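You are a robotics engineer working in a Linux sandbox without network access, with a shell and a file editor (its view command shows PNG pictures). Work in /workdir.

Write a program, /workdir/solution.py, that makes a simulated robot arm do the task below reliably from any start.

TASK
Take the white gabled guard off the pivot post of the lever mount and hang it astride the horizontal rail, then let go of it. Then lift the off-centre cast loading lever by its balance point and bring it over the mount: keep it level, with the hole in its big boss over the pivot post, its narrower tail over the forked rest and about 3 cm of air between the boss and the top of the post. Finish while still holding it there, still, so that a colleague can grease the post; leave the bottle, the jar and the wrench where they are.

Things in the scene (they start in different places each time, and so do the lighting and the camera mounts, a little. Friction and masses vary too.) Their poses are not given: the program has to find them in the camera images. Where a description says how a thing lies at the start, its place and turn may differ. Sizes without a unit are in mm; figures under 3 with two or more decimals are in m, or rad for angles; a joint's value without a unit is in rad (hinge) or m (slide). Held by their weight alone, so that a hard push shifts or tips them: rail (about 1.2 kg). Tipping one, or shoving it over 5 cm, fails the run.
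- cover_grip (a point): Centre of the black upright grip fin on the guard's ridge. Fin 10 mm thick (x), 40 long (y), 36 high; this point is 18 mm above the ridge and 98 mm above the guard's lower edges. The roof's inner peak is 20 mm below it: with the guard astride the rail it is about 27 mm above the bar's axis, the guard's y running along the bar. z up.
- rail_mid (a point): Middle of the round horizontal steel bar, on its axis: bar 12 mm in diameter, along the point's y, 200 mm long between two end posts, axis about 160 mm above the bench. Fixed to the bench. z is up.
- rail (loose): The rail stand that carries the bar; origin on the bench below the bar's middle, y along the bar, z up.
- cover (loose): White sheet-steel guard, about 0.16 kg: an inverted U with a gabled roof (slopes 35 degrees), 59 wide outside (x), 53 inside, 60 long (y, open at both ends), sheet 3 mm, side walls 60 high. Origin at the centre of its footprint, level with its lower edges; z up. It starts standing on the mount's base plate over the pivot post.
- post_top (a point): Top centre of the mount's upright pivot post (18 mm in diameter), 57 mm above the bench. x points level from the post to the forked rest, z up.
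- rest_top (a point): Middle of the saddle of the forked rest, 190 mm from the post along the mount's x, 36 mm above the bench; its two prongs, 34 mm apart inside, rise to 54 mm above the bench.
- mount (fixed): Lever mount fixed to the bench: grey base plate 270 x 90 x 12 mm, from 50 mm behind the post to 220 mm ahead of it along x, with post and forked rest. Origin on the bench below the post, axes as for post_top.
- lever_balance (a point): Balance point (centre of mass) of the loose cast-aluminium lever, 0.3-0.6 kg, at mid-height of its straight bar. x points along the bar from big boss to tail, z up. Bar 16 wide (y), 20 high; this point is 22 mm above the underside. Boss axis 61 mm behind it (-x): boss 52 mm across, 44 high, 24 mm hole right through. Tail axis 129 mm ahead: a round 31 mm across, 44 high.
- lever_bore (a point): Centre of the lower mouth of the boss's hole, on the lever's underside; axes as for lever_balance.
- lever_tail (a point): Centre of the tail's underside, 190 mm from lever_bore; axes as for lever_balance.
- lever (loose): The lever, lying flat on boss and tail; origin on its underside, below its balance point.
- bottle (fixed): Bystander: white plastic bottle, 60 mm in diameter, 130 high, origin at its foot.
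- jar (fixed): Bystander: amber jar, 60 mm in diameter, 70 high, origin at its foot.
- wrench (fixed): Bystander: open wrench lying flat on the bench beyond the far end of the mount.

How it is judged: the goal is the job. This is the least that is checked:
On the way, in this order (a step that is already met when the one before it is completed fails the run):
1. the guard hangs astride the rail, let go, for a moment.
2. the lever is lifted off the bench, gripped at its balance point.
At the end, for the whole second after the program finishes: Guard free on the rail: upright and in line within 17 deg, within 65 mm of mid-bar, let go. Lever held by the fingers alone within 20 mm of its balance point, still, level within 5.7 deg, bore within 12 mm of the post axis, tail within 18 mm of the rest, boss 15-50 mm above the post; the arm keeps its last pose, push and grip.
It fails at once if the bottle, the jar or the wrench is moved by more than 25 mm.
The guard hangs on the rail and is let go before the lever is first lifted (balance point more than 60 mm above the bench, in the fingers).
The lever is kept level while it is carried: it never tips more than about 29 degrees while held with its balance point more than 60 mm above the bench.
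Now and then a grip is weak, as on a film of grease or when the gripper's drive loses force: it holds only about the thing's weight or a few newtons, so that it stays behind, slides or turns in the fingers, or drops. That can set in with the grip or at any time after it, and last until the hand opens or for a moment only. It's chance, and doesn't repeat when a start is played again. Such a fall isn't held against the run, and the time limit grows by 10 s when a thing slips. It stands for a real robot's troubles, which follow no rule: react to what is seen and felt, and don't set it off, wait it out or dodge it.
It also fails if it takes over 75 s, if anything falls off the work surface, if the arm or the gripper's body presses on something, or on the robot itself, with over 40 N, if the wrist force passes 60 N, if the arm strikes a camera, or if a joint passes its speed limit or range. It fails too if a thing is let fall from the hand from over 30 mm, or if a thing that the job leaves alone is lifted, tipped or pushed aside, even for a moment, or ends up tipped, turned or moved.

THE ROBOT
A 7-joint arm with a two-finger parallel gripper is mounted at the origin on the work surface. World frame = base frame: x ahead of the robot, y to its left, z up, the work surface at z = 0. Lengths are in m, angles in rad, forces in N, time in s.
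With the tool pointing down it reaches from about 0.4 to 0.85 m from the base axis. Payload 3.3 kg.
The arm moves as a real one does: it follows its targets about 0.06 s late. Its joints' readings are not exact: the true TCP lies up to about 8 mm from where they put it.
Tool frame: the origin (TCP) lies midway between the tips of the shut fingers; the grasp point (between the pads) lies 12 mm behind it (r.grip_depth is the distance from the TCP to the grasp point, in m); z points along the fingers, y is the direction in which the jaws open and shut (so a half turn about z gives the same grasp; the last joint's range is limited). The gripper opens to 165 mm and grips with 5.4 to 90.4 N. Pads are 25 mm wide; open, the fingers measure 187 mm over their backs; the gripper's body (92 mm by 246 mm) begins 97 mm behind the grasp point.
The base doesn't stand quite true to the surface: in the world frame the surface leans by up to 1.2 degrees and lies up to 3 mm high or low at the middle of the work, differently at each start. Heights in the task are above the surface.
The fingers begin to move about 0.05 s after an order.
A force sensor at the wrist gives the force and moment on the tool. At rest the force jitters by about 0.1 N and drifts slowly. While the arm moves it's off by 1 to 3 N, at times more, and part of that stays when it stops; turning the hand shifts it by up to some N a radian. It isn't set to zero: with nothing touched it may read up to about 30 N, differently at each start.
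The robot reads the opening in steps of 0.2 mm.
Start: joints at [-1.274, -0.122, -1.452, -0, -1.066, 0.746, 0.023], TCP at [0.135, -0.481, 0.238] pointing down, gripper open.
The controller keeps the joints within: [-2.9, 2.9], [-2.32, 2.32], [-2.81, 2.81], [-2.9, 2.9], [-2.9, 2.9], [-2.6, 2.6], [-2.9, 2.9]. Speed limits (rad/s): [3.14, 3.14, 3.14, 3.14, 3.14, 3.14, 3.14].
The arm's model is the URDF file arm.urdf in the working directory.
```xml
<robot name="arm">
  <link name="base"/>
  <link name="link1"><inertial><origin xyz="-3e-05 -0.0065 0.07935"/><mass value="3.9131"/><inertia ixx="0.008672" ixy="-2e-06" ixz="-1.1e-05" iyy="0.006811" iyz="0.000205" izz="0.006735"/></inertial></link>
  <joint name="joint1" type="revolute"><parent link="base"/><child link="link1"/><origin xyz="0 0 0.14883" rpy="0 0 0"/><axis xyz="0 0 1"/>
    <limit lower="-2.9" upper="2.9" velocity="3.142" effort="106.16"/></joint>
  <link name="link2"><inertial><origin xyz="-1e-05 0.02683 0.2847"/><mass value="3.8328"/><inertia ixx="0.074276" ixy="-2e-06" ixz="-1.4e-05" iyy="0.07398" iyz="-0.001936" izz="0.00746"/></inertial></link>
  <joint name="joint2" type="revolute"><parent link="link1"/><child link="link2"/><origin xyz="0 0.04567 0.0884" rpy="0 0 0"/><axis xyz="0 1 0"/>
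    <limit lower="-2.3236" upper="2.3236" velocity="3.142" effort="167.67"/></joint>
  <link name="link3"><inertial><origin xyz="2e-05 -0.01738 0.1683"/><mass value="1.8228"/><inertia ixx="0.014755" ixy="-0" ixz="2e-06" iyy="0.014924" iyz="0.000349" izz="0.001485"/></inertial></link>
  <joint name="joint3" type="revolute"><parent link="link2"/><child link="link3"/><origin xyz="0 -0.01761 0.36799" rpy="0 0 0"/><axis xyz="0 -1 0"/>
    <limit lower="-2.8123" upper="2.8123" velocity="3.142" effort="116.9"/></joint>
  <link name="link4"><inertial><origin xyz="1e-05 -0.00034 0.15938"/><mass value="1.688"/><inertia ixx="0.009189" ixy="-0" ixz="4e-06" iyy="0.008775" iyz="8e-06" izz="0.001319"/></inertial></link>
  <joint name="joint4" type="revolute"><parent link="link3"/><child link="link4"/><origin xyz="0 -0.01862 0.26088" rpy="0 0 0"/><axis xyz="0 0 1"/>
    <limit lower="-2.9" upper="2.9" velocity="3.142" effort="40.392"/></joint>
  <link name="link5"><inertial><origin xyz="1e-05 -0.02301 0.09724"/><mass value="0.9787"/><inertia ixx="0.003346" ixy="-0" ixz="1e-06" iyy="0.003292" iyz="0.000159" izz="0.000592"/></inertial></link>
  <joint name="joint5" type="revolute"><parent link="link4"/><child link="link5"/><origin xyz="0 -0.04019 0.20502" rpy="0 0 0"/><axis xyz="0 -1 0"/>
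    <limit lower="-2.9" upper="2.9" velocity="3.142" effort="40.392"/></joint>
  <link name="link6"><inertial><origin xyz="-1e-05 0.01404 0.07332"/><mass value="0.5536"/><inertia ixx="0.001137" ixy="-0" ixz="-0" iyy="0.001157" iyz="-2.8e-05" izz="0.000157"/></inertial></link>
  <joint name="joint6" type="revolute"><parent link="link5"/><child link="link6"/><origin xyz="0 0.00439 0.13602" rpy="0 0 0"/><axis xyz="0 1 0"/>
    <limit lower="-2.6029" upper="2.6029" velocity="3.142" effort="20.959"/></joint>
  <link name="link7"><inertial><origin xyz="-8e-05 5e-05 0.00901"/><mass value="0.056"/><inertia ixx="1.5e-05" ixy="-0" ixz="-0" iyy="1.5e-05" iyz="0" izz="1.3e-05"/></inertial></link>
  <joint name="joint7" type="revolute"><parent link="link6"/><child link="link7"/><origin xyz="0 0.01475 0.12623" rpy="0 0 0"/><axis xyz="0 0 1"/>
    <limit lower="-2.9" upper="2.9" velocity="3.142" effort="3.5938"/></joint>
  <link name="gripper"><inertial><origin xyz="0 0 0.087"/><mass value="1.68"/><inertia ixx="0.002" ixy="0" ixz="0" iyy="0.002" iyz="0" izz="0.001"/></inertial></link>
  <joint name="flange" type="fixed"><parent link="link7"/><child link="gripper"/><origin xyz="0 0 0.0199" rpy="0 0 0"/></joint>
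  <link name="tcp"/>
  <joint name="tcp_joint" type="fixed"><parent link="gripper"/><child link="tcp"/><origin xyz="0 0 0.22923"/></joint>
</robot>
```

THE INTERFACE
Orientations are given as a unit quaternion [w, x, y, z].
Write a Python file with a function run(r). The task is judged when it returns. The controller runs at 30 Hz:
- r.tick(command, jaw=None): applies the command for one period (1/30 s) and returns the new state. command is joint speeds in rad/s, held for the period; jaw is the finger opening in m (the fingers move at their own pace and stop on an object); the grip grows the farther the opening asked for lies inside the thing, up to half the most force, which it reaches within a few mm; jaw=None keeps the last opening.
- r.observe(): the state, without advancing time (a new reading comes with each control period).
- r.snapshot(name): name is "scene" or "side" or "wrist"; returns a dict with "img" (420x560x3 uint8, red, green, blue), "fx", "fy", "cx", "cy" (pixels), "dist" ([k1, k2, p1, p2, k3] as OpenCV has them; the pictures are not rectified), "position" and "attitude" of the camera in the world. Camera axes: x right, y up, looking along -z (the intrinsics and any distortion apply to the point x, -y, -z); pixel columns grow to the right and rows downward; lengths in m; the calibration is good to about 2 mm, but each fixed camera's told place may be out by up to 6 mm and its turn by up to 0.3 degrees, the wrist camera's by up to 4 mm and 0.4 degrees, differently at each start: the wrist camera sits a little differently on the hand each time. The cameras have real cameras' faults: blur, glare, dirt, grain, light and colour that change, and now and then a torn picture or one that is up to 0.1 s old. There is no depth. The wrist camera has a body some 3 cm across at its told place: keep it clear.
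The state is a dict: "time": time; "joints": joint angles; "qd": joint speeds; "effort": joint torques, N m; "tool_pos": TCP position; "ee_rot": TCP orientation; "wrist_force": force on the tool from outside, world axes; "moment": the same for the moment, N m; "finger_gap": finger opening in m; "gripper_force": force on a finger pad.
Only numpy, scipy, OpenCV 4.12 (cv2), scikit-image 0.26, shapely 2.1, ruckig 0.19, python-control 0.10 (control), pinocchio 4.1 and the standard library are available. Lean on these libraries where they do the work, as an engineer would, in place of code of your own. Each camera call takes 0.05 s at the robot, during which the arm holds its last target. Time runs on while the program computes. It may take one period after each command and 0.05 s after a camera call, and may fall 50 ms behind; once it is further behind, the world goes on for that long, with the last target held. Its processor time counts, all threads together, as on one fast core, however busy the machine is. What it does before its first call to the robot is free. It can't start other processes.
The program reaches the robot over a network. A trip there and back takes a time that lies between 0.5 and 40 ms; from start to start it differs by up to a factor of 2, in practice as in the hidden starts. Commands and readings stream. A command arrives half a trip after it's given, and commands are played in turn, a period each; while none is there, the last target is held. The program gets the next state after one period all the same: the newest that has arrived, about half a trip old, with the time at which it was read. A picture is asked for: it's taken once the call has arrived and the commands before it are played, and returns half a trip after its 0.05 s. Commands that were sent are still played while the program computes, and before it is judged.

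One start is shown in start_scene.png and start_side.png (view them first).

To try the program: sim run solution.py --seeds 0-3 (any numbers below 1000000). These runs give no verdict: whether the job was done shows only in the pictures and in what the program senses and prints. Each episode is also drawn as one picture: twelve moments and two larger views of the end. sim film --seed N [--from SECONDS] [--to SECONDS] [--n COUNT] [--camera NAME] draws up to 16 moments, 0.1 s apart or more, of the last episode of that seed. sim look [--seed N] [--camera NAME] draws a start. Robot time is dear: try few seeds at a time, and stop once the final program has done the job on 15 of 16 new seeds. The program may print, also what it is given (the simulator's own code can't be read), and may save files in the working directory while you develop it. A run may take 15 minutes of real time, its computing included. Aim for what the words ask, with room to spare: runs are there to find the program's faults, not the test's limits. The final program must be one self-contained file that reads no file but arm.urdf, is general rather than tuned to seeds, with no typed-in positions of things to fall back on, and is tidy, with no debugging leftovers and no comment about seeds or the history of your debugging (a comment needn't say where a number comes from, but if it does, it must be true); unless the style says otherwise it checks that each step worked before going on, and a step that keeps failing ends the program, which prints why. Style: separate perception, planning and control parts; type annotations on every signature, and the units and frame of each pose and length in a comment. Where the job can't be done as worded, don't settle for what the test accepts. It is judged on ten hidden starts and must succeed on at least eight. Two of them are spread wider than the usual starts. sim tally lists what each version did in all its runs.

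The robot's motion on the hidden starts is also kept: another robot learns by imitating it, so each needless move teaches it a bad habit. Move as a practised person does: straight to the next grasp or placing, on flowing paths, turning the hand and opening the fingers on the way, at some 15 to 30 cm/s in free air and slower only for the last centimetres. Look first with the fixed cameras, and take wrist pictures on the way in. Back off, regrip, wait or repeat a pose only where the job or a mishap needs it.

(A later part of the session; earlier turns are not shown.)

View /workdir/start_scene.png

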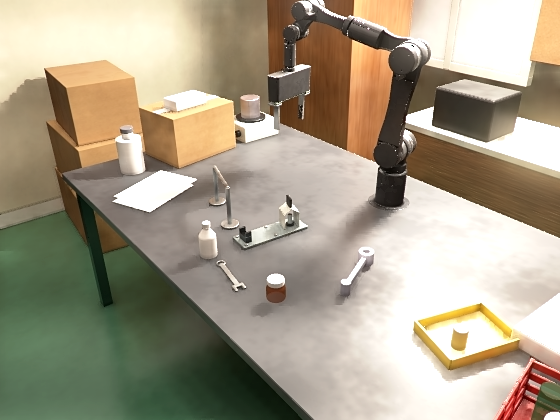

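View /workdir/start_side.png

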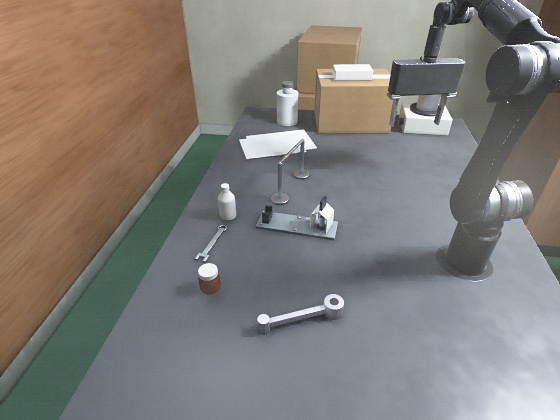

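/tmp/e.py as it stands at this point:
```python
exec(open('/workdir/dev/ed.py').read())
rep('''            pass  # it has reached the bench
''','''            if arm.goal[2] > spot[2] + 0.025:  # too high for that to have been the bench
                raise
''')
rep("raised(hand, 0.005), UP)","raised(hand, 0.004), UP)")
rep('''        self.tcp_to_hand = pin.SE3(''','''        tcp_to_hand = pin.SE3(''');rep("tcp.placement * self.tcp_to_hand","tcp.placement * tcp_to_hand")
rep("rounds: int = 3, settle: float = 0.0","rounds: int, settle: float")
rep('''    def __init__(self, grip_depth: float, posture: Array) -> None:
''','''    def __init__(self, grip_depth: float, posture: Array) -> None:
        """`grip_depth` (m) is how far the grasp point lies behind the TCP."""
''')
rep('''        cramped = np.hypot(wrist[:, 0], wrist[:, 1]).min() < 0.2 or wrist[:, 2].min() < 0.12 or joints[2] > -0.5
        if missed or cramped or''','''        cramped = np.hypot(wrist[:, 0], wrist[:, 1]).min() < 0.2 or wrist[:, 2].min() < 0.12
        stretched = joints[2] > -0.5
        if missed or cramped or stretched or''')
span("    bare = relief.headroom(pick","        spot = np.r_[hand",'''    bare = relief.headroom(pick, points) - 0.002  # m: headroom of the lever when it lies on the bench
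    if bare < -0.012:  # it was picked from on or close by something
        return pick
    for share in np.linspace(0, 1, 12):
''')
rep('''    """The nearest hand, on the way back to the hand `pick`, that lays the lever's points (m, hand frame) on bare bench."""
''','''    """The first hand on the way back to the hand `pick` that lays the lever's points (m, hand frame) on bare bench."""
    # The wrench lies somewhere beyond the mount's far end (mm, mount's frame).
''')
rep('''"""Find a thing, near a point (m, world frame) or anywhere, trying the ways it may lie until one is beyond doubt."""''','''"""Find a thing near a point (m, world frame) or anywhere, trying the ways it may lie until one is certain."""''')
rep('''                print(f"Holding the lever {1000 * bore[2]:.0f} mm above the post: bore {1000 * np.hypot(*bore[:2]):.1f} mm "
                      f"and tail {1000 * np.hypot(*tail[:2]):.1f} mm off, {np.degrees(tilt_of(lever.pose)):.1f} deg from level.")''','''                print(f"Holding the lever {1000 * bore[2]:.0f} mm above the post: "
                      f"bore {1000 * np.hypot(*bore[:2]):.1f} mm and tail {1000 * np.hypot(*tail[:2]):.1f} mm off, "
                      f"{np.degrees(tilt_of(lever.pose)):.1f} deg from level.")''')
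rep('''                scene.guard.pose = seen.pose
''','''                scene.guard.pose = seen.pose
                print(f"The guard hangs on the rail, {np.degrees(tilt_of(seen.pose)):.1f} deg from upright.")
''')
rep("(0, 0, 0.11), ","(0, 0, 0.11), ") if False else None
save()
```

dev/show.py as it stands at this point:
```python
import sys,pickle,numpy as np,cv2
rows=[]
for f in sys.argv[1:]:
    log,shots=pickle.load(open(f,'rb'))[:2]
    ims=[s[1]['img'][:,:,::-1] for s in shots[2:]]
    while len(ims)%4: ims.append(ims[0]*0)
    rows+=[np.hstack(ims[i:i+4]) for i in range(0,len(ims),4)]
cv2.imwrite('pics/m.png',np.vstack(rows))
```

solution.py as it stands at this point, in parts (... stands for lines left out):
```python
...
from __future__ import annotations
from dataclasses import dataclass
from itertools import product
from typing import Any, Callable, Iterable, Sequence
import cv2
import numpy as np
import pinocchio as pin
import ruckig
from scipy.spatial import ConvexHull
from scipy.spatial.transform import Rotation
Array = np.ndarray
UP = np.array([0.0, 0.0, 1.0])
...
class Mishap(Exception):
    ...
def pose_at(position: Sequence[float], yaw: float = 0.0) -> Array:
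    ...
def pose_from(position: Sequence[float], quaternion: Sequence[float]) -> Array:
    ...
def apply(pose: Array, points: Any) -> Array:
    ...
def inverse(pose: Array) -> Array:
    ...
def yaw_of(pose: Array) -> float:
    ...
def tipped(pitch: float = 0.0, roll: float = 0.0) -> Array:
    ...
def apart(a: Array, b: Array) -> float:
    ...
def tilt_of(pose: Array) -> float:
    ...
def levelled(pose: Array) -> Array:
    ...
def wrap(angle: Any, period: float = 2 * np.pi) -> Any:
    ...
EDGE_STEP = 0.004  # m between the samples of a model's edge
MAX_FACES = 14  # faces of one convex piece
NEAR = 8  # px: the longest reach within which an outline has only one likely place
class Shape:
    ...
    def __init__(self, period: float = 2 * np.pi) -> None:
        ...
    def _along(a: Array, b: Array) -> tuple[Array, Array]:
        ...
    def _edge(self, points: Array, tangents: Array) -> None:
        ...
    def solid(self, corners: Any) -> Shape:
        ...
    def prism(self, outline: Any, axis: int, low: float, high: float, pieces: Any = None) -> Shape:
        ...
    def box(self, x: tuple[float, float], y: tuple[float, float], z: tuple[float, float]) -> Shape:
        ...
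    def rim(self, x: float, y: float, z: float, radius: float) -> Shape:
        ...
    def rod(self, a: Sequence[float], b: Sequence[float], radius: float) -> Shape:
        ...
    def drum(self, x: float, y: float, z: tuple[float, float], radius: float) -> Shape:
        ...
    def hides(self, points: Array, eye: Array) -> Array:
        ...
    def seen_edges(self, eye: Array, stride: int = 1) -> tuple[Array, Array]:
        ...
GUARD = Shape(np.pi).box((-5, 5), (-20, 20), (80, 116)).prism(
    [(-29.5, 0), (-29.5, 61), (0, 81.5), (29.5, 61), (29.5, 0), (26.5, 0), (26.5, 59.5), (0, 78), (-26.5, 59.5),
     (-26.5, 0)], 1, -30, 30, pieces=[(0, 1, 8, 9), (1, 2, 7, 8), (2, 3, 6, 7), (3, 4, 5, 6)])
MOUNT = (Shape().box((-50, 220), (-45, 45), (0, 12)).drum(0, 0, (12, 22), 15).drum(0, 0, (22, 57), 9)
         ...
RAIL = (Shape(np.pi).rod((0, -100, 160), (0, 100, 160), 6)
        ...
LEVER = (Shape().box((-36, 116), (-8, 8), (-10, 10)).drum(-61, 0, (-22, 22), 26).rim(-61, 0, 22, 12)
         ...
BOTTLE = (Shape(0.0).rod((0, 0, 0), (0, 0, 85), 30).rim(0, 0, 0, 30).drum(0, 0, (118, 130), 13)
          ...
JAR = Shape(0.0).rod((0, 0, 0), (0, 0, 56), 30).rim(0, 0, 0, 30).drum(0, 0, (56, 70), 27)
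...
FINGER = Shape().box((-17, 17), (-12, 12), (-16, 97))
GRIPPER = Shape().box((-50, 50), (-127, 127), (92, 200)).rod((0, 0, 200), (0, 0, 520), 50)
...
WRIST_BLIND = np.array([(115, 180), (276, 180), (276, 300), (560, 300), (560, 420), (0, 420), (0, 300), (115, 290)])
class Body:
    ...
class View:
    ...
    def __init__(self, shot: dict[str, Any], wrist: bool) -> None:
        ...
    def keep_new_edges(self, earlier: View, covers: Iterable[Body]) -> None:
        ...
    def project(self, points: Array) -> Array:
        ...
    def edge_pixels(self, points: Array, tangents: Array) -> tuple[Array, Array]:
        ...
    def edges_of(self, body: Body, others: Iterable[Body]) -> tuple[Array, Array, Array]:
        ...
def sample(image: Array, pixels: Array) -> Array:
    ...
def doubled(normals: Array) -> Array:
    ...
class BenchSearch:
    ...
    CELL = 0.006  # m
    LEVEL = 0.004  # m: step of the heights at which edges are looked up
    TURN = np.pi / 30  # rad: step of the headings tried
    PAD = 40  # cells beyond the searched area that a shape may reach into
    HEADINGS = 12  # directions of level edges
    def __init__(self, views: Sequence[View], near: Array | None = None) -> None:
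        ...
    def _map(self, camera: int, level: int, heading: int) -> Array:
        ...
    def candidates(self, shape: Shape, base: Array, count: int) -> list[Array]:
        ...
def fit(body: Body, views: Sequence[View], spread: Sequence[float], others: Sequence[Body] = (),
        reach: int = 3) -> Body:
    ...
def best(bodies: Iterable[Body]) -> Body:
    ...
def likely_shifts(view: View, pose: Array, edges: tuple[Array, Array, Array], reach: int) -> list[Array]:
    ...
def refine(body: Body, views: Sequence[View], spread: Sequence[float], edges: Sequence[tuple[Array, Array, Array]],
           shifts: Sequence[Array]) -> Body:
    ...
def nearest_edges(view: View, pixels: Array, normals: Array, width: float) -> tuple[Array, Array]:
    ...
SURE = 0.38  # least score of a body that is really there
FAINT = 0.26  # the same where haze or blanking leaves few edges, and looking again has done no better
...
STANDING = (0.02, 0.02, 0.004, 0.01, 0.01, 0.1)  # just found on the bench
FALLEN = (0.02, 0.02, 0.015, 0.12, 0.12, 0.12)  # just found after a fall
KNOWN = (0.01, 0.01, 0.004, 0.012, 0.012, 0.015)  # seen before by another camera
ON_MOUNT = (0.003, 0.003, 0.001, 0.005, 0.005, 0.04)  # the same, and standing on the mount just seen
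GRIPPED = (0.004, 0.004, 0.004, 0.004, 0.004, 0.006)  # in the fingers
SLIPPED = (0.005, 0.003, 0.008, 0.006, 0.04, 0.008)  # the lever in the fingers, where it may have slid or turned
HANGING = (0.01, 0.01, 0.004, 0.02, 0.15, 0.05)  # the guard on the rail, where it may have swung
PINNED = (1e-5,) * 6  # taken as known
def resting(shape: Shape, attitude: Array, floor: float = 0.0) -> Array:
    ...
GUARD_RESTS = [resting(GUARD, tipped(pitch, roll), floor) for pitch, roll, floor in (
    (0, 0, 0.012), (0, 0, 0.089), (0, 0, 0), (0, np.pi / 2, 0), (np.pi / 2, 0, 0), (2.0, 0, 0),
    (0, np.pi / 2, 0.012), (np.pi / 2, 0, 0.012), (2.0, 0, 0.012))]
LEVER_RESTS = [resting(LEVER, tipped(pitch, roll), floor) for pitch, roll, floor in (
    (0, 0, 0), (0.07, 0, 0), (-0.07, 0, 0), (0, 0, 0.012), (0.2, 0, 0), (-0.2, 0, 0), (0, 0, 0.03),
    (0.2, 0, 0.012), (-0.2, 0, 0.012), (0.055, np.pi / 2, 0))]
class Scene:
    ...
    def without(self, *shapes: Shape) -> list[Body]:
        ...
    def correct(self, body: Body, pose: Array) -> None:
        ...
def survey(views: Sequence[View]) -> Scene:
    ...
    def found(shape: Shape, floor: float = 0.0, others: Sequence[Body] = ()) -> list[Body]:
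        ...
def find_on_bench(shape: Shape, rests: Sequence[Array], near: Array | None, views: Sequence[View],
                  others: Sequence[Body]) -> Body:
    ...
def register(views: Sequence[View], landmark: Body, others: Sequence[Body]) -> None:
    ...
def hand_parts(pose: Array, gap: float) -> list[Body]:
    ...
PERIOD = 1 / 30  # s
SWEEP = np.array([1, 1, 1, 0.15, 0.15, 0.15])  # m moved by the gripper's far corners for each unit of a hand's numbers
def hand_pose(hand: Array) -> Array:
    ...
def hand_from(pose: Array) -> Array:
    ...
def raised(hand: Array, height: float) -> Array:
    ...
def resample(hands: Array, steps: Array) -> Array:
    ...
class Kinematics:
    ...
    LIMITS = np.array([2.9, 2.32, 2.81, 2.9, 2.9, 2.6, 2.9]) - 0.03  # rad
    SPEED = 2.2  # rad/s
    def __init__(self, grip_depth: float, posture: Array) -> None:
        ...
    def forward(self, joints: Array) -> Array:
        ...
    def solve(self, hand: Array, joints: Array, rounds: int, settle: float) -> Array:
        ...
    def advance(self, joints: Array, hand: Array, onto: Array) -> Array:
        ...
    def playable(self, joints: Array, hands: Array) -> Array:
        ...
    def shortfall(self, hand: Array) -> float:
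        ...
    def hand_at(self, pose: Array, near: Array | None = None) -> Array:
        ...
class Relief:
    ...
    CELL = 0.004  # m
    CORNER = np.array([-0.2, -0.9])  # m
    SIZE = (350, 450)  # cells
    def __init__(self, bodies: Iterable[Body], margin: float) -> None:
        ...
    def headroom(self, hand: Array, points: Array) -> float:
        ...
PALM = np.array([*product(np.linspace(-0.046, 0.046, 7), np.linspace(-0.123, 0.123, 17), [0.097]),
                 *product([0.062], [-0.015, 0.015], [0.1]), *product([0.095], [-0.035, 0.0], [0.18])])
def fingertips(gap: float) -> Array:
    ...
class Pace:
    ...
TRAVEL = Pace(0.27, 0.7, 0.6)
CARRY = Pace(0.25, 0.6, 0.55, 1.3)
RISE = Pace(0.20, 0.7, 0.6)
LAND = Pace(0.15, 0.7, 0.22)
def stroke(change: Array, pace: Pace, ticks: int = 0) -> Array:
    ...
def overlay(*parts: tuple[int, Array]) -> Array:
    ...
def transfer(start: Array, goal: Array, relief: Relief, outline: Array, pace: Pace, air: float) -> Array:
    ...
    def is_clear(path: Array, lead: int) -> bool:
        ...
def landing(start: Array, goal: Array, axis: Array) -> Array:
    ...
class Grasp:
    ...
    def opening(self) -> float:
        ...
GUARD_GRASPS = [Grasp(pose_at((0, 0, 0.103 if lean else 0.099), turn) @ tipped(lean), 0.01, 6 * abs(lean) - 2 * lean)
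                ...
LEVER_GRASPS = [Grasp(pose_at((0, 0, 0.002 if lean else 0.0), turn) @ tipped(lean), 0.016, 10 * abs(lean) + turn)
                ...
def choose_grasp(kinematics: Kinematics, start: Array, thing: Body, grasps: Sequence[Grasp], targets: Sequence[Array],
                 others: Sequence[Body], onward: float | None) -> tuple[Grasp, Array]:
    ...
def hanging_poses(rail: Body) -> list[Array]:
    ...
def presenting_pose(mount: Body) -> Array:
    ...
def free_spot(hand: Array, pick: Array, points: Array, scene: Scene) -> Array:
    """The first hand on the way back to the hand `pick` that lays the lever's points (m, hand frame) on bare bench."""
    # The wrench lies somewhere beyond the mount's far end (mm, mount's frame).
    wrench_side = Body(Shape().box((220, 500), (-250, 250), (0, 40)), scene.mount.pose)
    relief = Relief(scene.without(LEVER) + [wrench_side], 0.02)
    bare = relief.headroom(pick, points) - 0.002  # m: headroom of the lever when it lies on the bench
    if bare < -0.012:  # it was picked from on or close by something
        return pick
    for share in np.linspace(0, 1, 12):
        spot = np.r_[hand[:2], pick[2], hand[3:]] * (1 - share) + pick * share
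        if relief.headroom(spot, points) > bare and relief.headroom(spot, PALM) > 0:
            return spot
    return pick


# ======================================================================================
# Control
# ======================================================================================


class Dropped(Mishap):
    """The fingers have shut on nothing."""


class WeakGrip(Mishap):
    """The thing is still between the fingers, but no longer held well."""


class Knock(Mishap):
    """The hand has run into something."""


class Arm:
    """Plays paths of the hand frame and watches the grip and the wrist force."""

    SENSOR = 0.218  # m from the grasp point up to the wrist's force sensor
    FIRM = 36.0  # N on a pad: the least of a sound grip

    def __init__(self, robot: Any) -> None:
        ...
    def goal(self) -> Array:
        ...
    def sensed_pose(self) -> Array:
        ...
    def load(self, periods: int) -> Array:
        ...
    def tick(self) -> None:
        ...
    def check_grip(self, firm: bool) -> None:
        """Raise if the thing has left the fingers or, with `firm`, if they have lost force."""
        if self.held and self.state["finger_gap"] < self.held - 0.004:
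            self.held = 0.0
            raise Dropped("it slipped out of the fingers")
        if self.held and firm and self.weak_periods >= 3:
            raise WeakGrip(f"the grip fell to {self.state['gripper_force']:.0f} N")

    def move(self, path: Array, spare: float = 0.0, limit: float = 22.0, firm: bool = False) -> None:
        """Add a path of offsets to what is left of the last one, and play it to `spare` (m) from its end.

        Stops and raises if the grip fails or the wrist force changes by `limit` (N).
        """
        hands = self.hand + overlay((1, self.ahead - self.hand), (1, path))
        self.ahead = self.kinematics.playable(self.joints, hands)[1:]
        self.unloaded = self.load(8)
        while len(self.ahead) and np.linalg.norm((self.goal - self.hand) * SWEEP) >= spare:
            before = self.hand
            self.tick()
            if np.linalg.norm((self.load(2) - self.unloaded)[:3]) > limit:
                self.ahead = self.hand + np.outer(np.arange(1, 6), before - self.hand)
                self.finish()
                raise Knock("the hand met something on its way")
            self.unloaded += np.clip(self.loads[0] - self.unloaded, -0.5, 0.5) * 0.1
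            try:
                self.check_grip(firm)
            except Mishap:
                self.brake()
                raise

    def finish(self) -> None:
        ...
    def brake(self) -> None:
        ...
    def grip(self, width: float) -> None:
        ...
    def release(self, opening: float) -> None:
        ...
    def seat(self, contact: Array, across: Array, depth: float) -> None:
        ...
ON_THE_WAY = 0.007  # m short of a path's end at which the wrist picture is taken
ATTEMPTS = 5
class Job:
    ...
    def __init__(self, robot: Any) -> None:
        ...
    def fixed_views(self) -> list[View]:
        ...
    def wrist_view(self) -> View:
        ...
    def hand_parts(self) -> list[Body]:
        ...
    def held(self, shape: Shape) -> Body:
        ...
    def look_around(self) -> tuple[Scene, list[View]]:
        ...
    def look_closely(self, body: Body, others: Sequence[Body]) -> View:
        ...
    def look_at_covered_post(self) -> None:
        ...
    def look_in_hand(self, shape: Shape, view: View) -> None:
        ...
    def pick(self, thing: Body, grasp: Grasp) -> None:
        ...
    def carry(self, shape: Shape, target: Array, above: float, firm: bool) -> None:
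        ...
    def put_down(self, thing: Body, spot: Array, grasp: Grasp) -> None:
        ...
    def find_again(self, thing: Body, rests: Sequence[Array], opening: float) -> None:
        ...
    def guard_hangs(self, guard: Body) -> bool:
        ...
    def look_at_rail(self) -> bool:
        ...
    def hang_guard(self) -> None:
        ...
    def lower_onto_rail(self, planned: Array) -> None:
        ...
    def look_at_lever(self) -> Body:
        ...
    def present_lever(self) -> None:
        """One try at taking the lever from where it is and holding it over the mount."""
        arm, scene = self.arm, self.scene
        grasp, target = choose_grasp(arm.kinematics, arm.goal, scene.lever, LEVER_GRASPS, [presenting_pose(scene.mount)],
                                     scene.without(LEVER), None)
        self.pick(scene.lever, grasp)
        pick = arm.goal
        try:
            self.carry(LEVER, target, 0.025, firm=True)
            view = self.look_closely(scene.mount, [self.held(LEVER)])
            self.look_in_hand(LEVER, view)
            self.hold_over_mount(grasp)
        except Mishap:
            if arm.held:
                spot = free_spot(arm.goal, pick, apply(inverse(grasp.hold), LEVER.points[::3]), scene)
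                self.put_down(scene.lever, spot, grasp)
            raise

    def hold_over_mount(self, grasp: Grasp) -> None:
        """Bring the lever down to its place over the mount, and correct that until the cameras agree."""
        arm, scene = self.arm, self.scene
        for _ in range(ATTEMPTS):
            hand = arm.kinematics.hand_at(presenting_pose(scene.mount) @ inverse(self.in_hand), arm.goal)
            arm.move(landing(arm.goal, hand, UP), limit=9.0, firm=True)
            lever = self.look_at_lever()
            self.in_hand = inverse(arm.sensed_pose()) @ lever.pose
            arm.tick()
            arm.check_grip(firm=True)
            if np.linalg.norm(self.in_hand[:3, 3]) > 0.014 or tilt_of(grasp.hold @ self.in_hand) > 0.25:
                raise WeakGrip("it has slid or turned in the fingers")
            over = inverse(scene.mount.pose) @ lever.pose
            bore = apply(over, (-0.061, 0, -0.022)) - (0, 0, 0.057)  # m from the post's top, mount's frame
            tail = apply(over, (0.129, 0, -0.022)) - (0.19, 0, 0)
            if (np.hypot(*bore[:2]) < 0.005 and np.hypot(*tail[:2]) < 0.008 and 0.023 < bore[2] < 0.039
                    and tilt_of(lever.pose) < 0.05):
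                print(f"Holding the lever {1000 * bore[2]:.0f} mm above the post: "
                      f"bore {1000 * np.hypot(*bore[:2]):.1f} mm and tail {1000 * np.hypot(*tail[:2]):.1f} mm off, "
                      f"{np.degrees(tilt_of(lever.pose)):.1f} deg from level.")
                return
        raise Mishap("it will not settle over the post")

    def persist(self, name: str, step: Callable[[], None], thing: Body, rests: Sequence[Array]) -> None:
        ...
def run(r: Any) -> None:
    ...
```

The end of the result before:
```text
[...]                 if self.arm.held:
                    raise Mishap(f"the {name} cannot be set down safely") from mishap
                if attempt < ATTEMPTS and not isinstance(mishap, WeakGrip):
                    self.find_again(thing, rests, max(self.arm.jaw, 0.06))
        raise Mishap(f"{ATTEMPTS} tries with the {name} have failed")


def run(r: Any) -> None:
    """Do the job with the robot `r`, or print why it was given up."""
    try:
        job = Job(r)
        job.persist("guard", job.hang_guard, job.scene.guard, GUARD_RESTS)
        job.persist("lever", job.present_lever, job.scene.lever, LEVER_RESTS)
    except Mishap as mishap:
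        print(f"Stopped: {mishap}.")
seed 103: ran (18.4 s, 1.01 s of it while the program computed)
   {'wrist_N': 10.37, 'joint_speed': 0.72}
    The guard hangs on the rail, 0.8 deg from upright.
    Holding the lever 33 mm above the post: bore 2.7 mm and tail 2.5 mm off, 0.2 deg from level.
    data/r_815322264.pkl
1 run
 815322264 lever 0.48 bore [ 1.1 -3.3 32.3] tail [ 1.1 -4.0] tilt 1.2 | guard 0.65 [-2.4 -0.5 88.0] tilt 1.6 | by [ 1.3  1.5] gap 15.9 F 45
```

```bash
cd /workdir; cat > /tmp/e.py <<'E'
exec(open('/workdir/dev/ed.py').read())
rep('''            arm.tick()
            arm.check_grip(firm=True)
''','''            arm.feel_grip()
''')
rep('''    def move(self''','''    def feel_grip(self) -> None:
        """Check the grip on fresh readings, after a pause for pictures."""
        self.tick()
        while 0 < self.weak_periods < self.WEAK_FOR:
            self.tick()
        self.check_grip(firm=True)

    def move(self''')
rep("self.weak_periods >= 3","self.weak_periods >= self.WEAK_FOR")
rep("the least of a sound grip\n","the least of a sound grip\n    WEAK_FOR = 3  # periods under that force which count as a weak grip\n")
rep('''scene.lever, LEVER_GRASPS, [presenting_pose(scene.mount)],
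                                     scene.without(LEVER), None)''','''scene.lever, LEVER_GRASPS,
                                     [presenting_pose(scene.mount)], scene.without(LEVER), None)''')
save()
E
python3 /tmp/e.py; wc solution.py; grep -E '^(def|class) ' solution.py | cut -d'(' -f1 | sort | uniq -d; awk 'length>120' solution.py; sed -n '1,110p' solution.py; sim run solution.py --seeds 5000-5007 | grep -v printed: | sed 's/peaks.*limit)://'
```

```text
 1315  8715 69142 solution.py
"""Hang the guard on the rail, then hold the lever level over its mount.

Parts: geometry, perception (edge models fitted to the pictures), planning, control, and the job itself.
Lengths are in m and angles in rad unless marked; a pose is a 4x4 matrix; the world frame is the robot's base frame.
"""

from __future__ import annotations

from dataclasses import dataclass
from itertools import product
from typing import Any, Callable, Iterable, Sequence

import cv2
import numpy as np
import pinocchio as pin
import ruckig
from scipy.spatial import ConvexHull
from scipy.spatial.transform import Rotation

Array = np.ndarray
UP = np.array([0.0, 0.0, 1.0])
cv2.setNumThreads(1)


class Mishap(Exception):
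    """A step did not work; the message says why."""


# ======================================================================================
# Geometry
# ======================================================================================


def pose_at(position: Sequence[float], yaw: float = 0.0) -> Array:
    """Upright 4x4 pose from a position (m) and a turn about z (rad)."""
    c, s = np.cos(yaw), np.sin(yaw)
    return np.array([[c, -s, 0, position[0]], [s, c, 0, position[1]], [0, 0, 1, position[2]], [0, 0, 0, 1.0]])


def pose_from(position: Sequence[float], quaternion: Sequence[float]) -> Array:
    """4x4 pose from a position (m) and a quaternion [w, x, y, z]."""
    pose = pose_at(position)
    pose[:3, :3] = Rotation.from_quat(quaternion, scalar_first=True).as_matrix()
    return pose


def apply(pose: Array, points: Any) -> Array:
    """Points (m) given in the frame `pose`, expressed in that pose's parent frame."""
    return np.asarray(points) @ pose[:3, :3].T + pose[:3, 3]


def inverse(pose: Array) -> Array:
    """Inverse of a 4x4 pose."""
    return np.linalg.inv(pose)


def yaw_of(pose: Array) -> float:
    """Heading (rad) of a pose's x axis about its parent's z."""
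    return float(np.arctan2(pose[1, 0], pose[0, 0]))


def tipped(pitch: float = 0.0, roll: float = 0.0) -> Array:
    """4x4 pose turned about y and then about its own x (rad)."""
    pose = np.eye(4)
    pose[:3, :3] = pin.rpy.rpyToMatrix(roll, pitch, 0.0)
    return pose


def apart(a: Array, b: Array) -> float:
    """Level distance (m) between two poses with the same parent frame."""
    return float(np.linalg.norm(a[:2, 3] - b[:2, 3]))


def tilt_of(pose: Array) -> float:
    """Angle (rad) between a pose's z axis and its parent's."""
    return float(np.arccos(np.clip(pose[2, 2], -1.0, 1.0)))


def levelled(pose: Array) -> Array:
    """A pose (m, world frame) set upright if it leans by no more than the bench and the fit's noise can explain."""
    return pose_at(pose[:3, 3], yaw_of(pose)) if tilt_of(pose) < 0.045 else pose


def wrap(angle: Any, period: float = 2 * np.pi) -> Any:
    """An angle (rad) brought within half a period of zero."""
    return (angle + period / 2) % period - period / 2


# ======================================================================================
# Perception: edge models of the things
# ======================================================================================

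EDGE_STEP = 0.004  # m between the samples of a model's edge
MAX_FACES = 14  # faces of one convex piece
NEAR = 8  # px: the longest reach within which an outline has only one likely place


class Shape:
    """Edges and convex pieces of one thing. Built in mm, kept in m, in the thing's own frame."""

    def __init__(self, period: float = 2 * np.pi) -> None:
        self.period = period  # rad: turn about z after which it looks the same (0: any turn)
        self.points = np.zeros((0, 3))  # samples on sharp edges
        self.tangents = np.zeros((0, 3))
        self.axis_points = np.zeros((0, 3))  # samples on the axes of round parts
        self.axis_tangents = np.zeros((0, 3))
        self.axis_radii = np.zeros(0)
        self.faces = np.zeros((0, MAX_FACES, 4))  # half-spaces of each convex piece
        self.pieces: list[Array] = []  # corners of each convex piece

seed 5000: ran (17.24 s, 1.02 s of it while the program computed)
   {'wrist_N': 5.92, 'joint_speed': 0.35}
    The guard hangs on the rail, 0.4 deg from upright.
    Holding the lever 33 mm above the post: bore 2.8 mm and tail 3.7 mm off, 0.1 deg from level.
seed 5001: ran (18.13 s, 1.02 s of it while the program computed)
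   {'wrist_N': 8.98, 'joint_speed': 0.5}
    The guard hangs on the rail, 1.5 deg from upright.
    Holding the lever 33 mm above the post: bore 4.0 mm and tail 5.0 mm off, 0.2 deg from level.
seed 5002: ran (17.85 s, 0.96 s of it while the program computed)
   {'wrist_N': 7.37, 'joint_speed': 0.34}
    The guard hangs on the rail, 1.2 deg from upright.
    Holding the lever 37 mm above the post: bore 3.8 mm and tail 3.5 mm off, 1.6 deg from level.
seed 5003: ran (19.38 s, 0.82 s of it while the program computed)
   {'wrist_N': 5.63, 'joint_speed': 0.44}
    The guard hangs on the rail, 0.6 deg from upright.
    Holding the lever 34 mm above the post: bore 1.1 mm and tail 1.6 mm off, 0.7 deg from level.
seed 5004: ran (16.76 s, 0.82 s of it while the program computed)
   {'wrist_N': 7.15, 'joint_speed': 0.28}
    The guard hangs on the rail, 1.3 deg from upright.
    Holding the lever 33 mm above the post: bore 2.0 mm and tail 2.4 mm off, 0.3 deg from level.
seed 5005: ran (18.49 s, 0.8 s of it while the program computed)
   {'wrist_N': 5.4, 'joint_speed': 0.29}
    The guard hangs on the rail, 0.3 deg from upright.
    14.0 s, lever, try 1: the grip fell to 17 N
    Holding the lever 39 mm above the post: bore 3.1 mm and tail 1.8 mm off, 0.4 deg from level.
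seed 5006: ran (17.22 s, 0.96 s of it while the program computed)
   {'wrist_N': 5.98, 'joint_speed': 0.27}
    The guard hangs on the rail, 0.4 deg from upright.
    Holding the lever 29 mm above the post: bore 2.7 mm and tail 3.0 mm off, 1.4 deg from level.
seed 5007: ran (17.95 s, 0.92 s of it while the program computed)
   {'wrist_N': 8.15, 'joint_speed': 0.35}
    The guard hangs on the rail, 0.1 deg from upright.
    Holding the lever 33 mm above the post: bore 0.9 mm and tail 1.1 mm off, 0.7 deg from level.
seed 5000 drawn, picture: /workdir/pics/film_92_5000.png
seed 5001 drawn, picture: /workdir/pics/film_92_5001.png
seed 5002 drawn, picture: /workdir/pics/film_92_5002.png
seed 5003 drawn, picture: /workdir/pics/film_92_5003.png
seed 5004 drawn, picture: /workdir/pics/film_92_5004.png
seed 5005 drawn, picture: /workdir/pics/film_92_5005.png
seed 5006 drawn, picture: /workdir/pics/film_92_5006.png
seed 5007 drawn, picture: /workdir/pics/film_92_5007.png
8 run
```

```bash
cd /workdir; sim run solution.py --seeds 5008-5015 | grep -v -e printed: -e drawn | sed 's/peaks.*limit)://'; python3 - <<'E'
import cv2,glob,numpy as np
ims=[]
for s in range(5000,5016):
    im=cv2.imread(glob.glob(f'pics/film_*_{s}.png')[-1]);t=im[675:,600:][90:390,130:460];t=cv2.resize(t,(495,450));cv2.putText(t,str(s),(5,25),0,.8,(0,0,255),2);ims.append(t)
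cv2.imwrite('pics/m.png',np.vstack([np.hstack(ims[i:i+4]) for i in range(0,16,4)]))
E
sim tally solution.py | tail -8; grep -n -i -E 'seed|debug|todo' solution.py
```

View /workdir/pics/m.png

```text
seed 5008: ran (17.74 s, 1.05 s of it while the program computed)
   {'wrist_N': 7.7, 'joint_speed': 0.45}
    The guard hangs on the rail, 0.4 deg from upright.
    Holding the lever 31 mm above the post: bore 1.6 mm and tail 2.6 mm off, 0.7 deg from level.
seed 5009: ran (19.16 s, 0.98 s of it while the program computed)
   {'wrist_N': 8.11, 'joint_speed': 0.35}
    The guard hangs on the rail, 1.3 deg from upright.
    Holding the lever 37 mm above the post: bore 4.1 mm and tail 5.1 mm off, 0.5 deg from level.
seed 5010: ran (18.23 s, 1.02 s of it while the program computed)
   {'wrist_N': 6.67, 'joint_speed': 0.32}
    The guard hangs on the rail, 3.7 deg from upright.
    Holding the lever 33 mm above the post: bore 2.7 mm and tail 2.9 mm off, 0.4 deg from level.
seed 5011: ran (18.14 s, 0.99 s of it while the program computed)
   {'wrist_N': 14.28, 'joint_speed': 0.28}
    The guard hangs on the rail, 2.0 deg from upright.
    Holding the lever 25 mm above the post: bore 3.0 mm and tail 2.6 mm off, 0.9 deg from level.
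seed 5012: ran (17.63 s, 0.82 s of it while the program computed)
   {'wrist_N': 8.06, 'joint_speed': 0.32}
    The guard hangs on the rail, 0.5 deg from upright.
    Holding the lever 31 mm above the post: bore 2.5 mm and tail 2.4 mm off, 0.2 deg from level.
seed 5013: ran (17.07 s, 0.9 s of it while the program computed)
   {'wrist_N': 8.05, 'joint_speed': 0.33}
    The guard hangs on the rail, 1.1 deg from upright.
    Holding the lever 33 mm above the post: bore 2.2 mm and tail 3.3 mm off, 0.3 deg from level.
seed 5014: ran (20.6 s, 0.91 s of it while the program computed)
   {'wrist_N': 6.89, 'joint_speed': 0.32}
    6.4 s, guard, try 1: the grip fell to 9 N
    The guard hangs on the rail, 0.5 deg from upright.
    Holding the lever 34 mm above the post: bore 0.2 mm and tail 0.6 mm off, 0.8 deg from level.
seed 5015: ran (19.32 s, 0.88 s of it while the program computed)
   {'wrist_N': 9.25, 'joint_speed': 0.31}
    The guard hangs on the rail, 0.8 deg from upright.
    Holding the lever 33 mm above the post: bore 2.3 mm and tail 3.0 mm off, 0.4 deg from level.
8 run
version 6, dev/try.py: 4 runs, on seeds 15-18; peak wrist force 8 N, highest fall 0 mm
version 7, dev/try.py: 8 runs, on seeds 20-27; peak wrist force 16 N, highest fall 0 mm
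version 8, dev/try.py: 4 runs, on seeds 28-31; peak wrist force 9 N, highest fall 86 mm
version 9, dev/try.py: 4 runs, on seeds 28-31; peak wrist force 14 N, highest fall 155 mm
version 10, dev/try.py: 4 runs, on seeds 103,112-113,127; peak wrist force 12 N, highest fall 0 mm
version 11, dev/try.py: 2 runs, on seeds 117,123; peak wrist force 8 N, highest fall 42 mm
version 12, dev/try.py: 1 runs, on seeds 103; peak wrist force 10 N, highest fall 0 mm
version 13, solution.py as it stands: 16 runs, on seeds 5000-5015; peak wrist force 14 N, highest fall 0 mm
```

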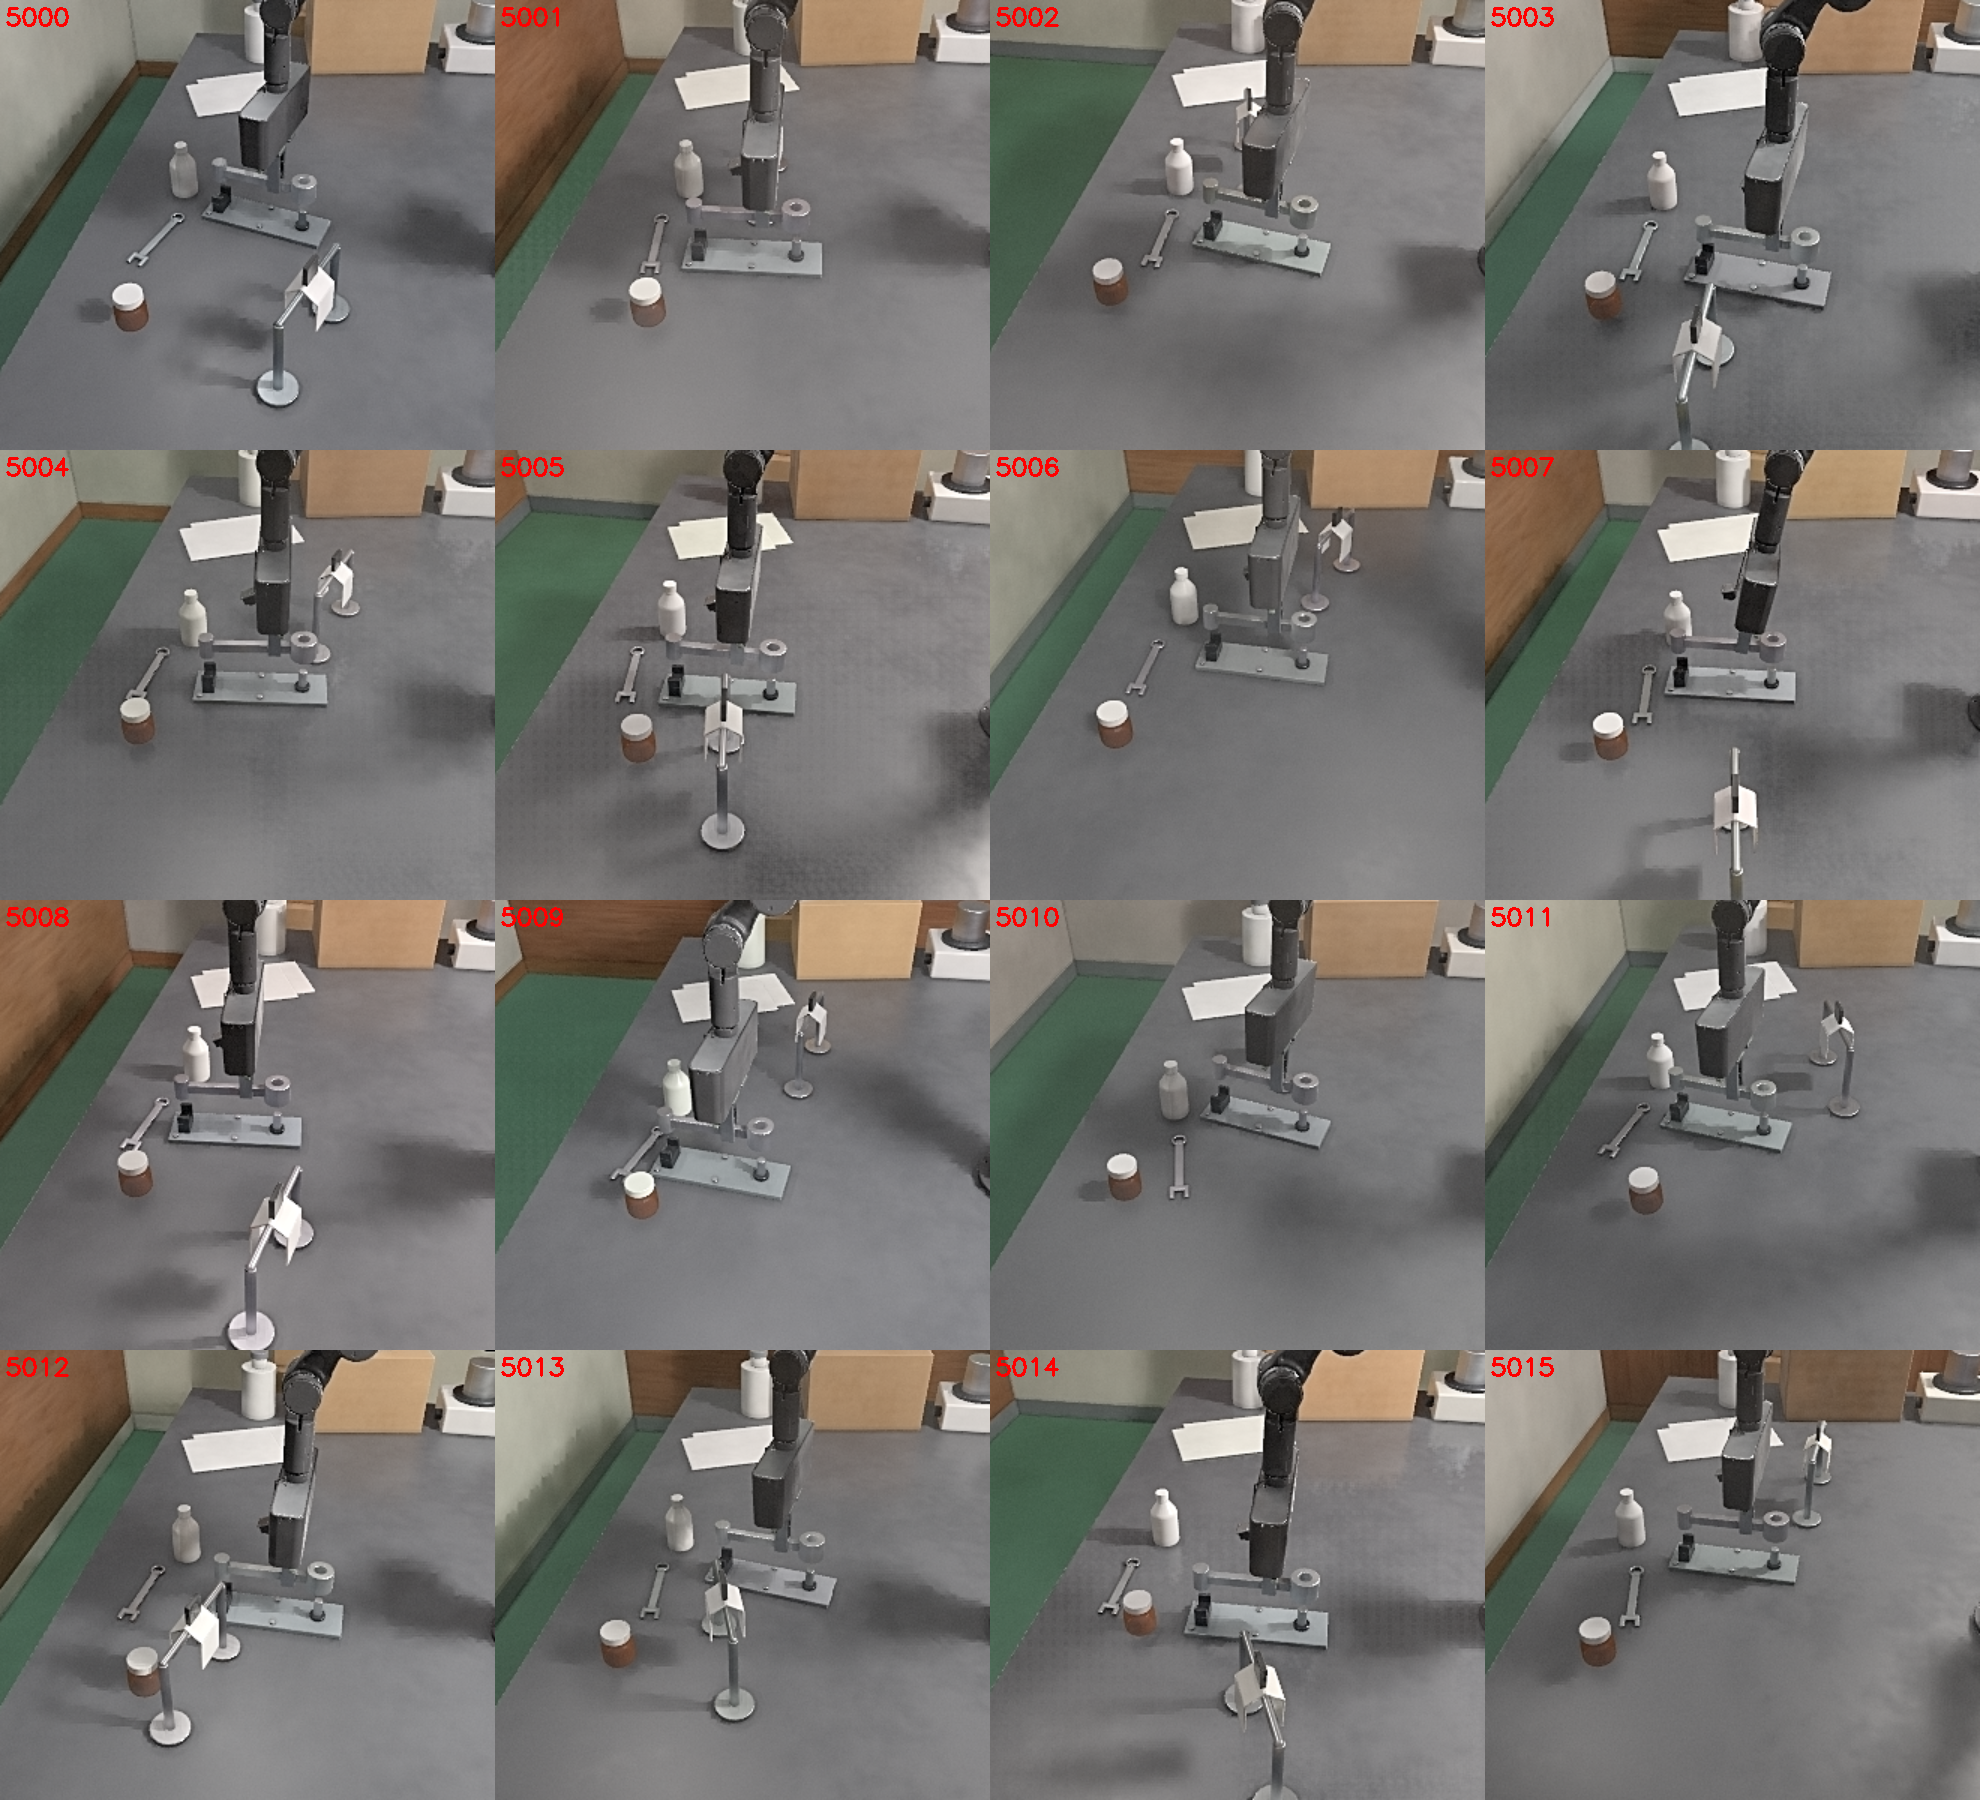

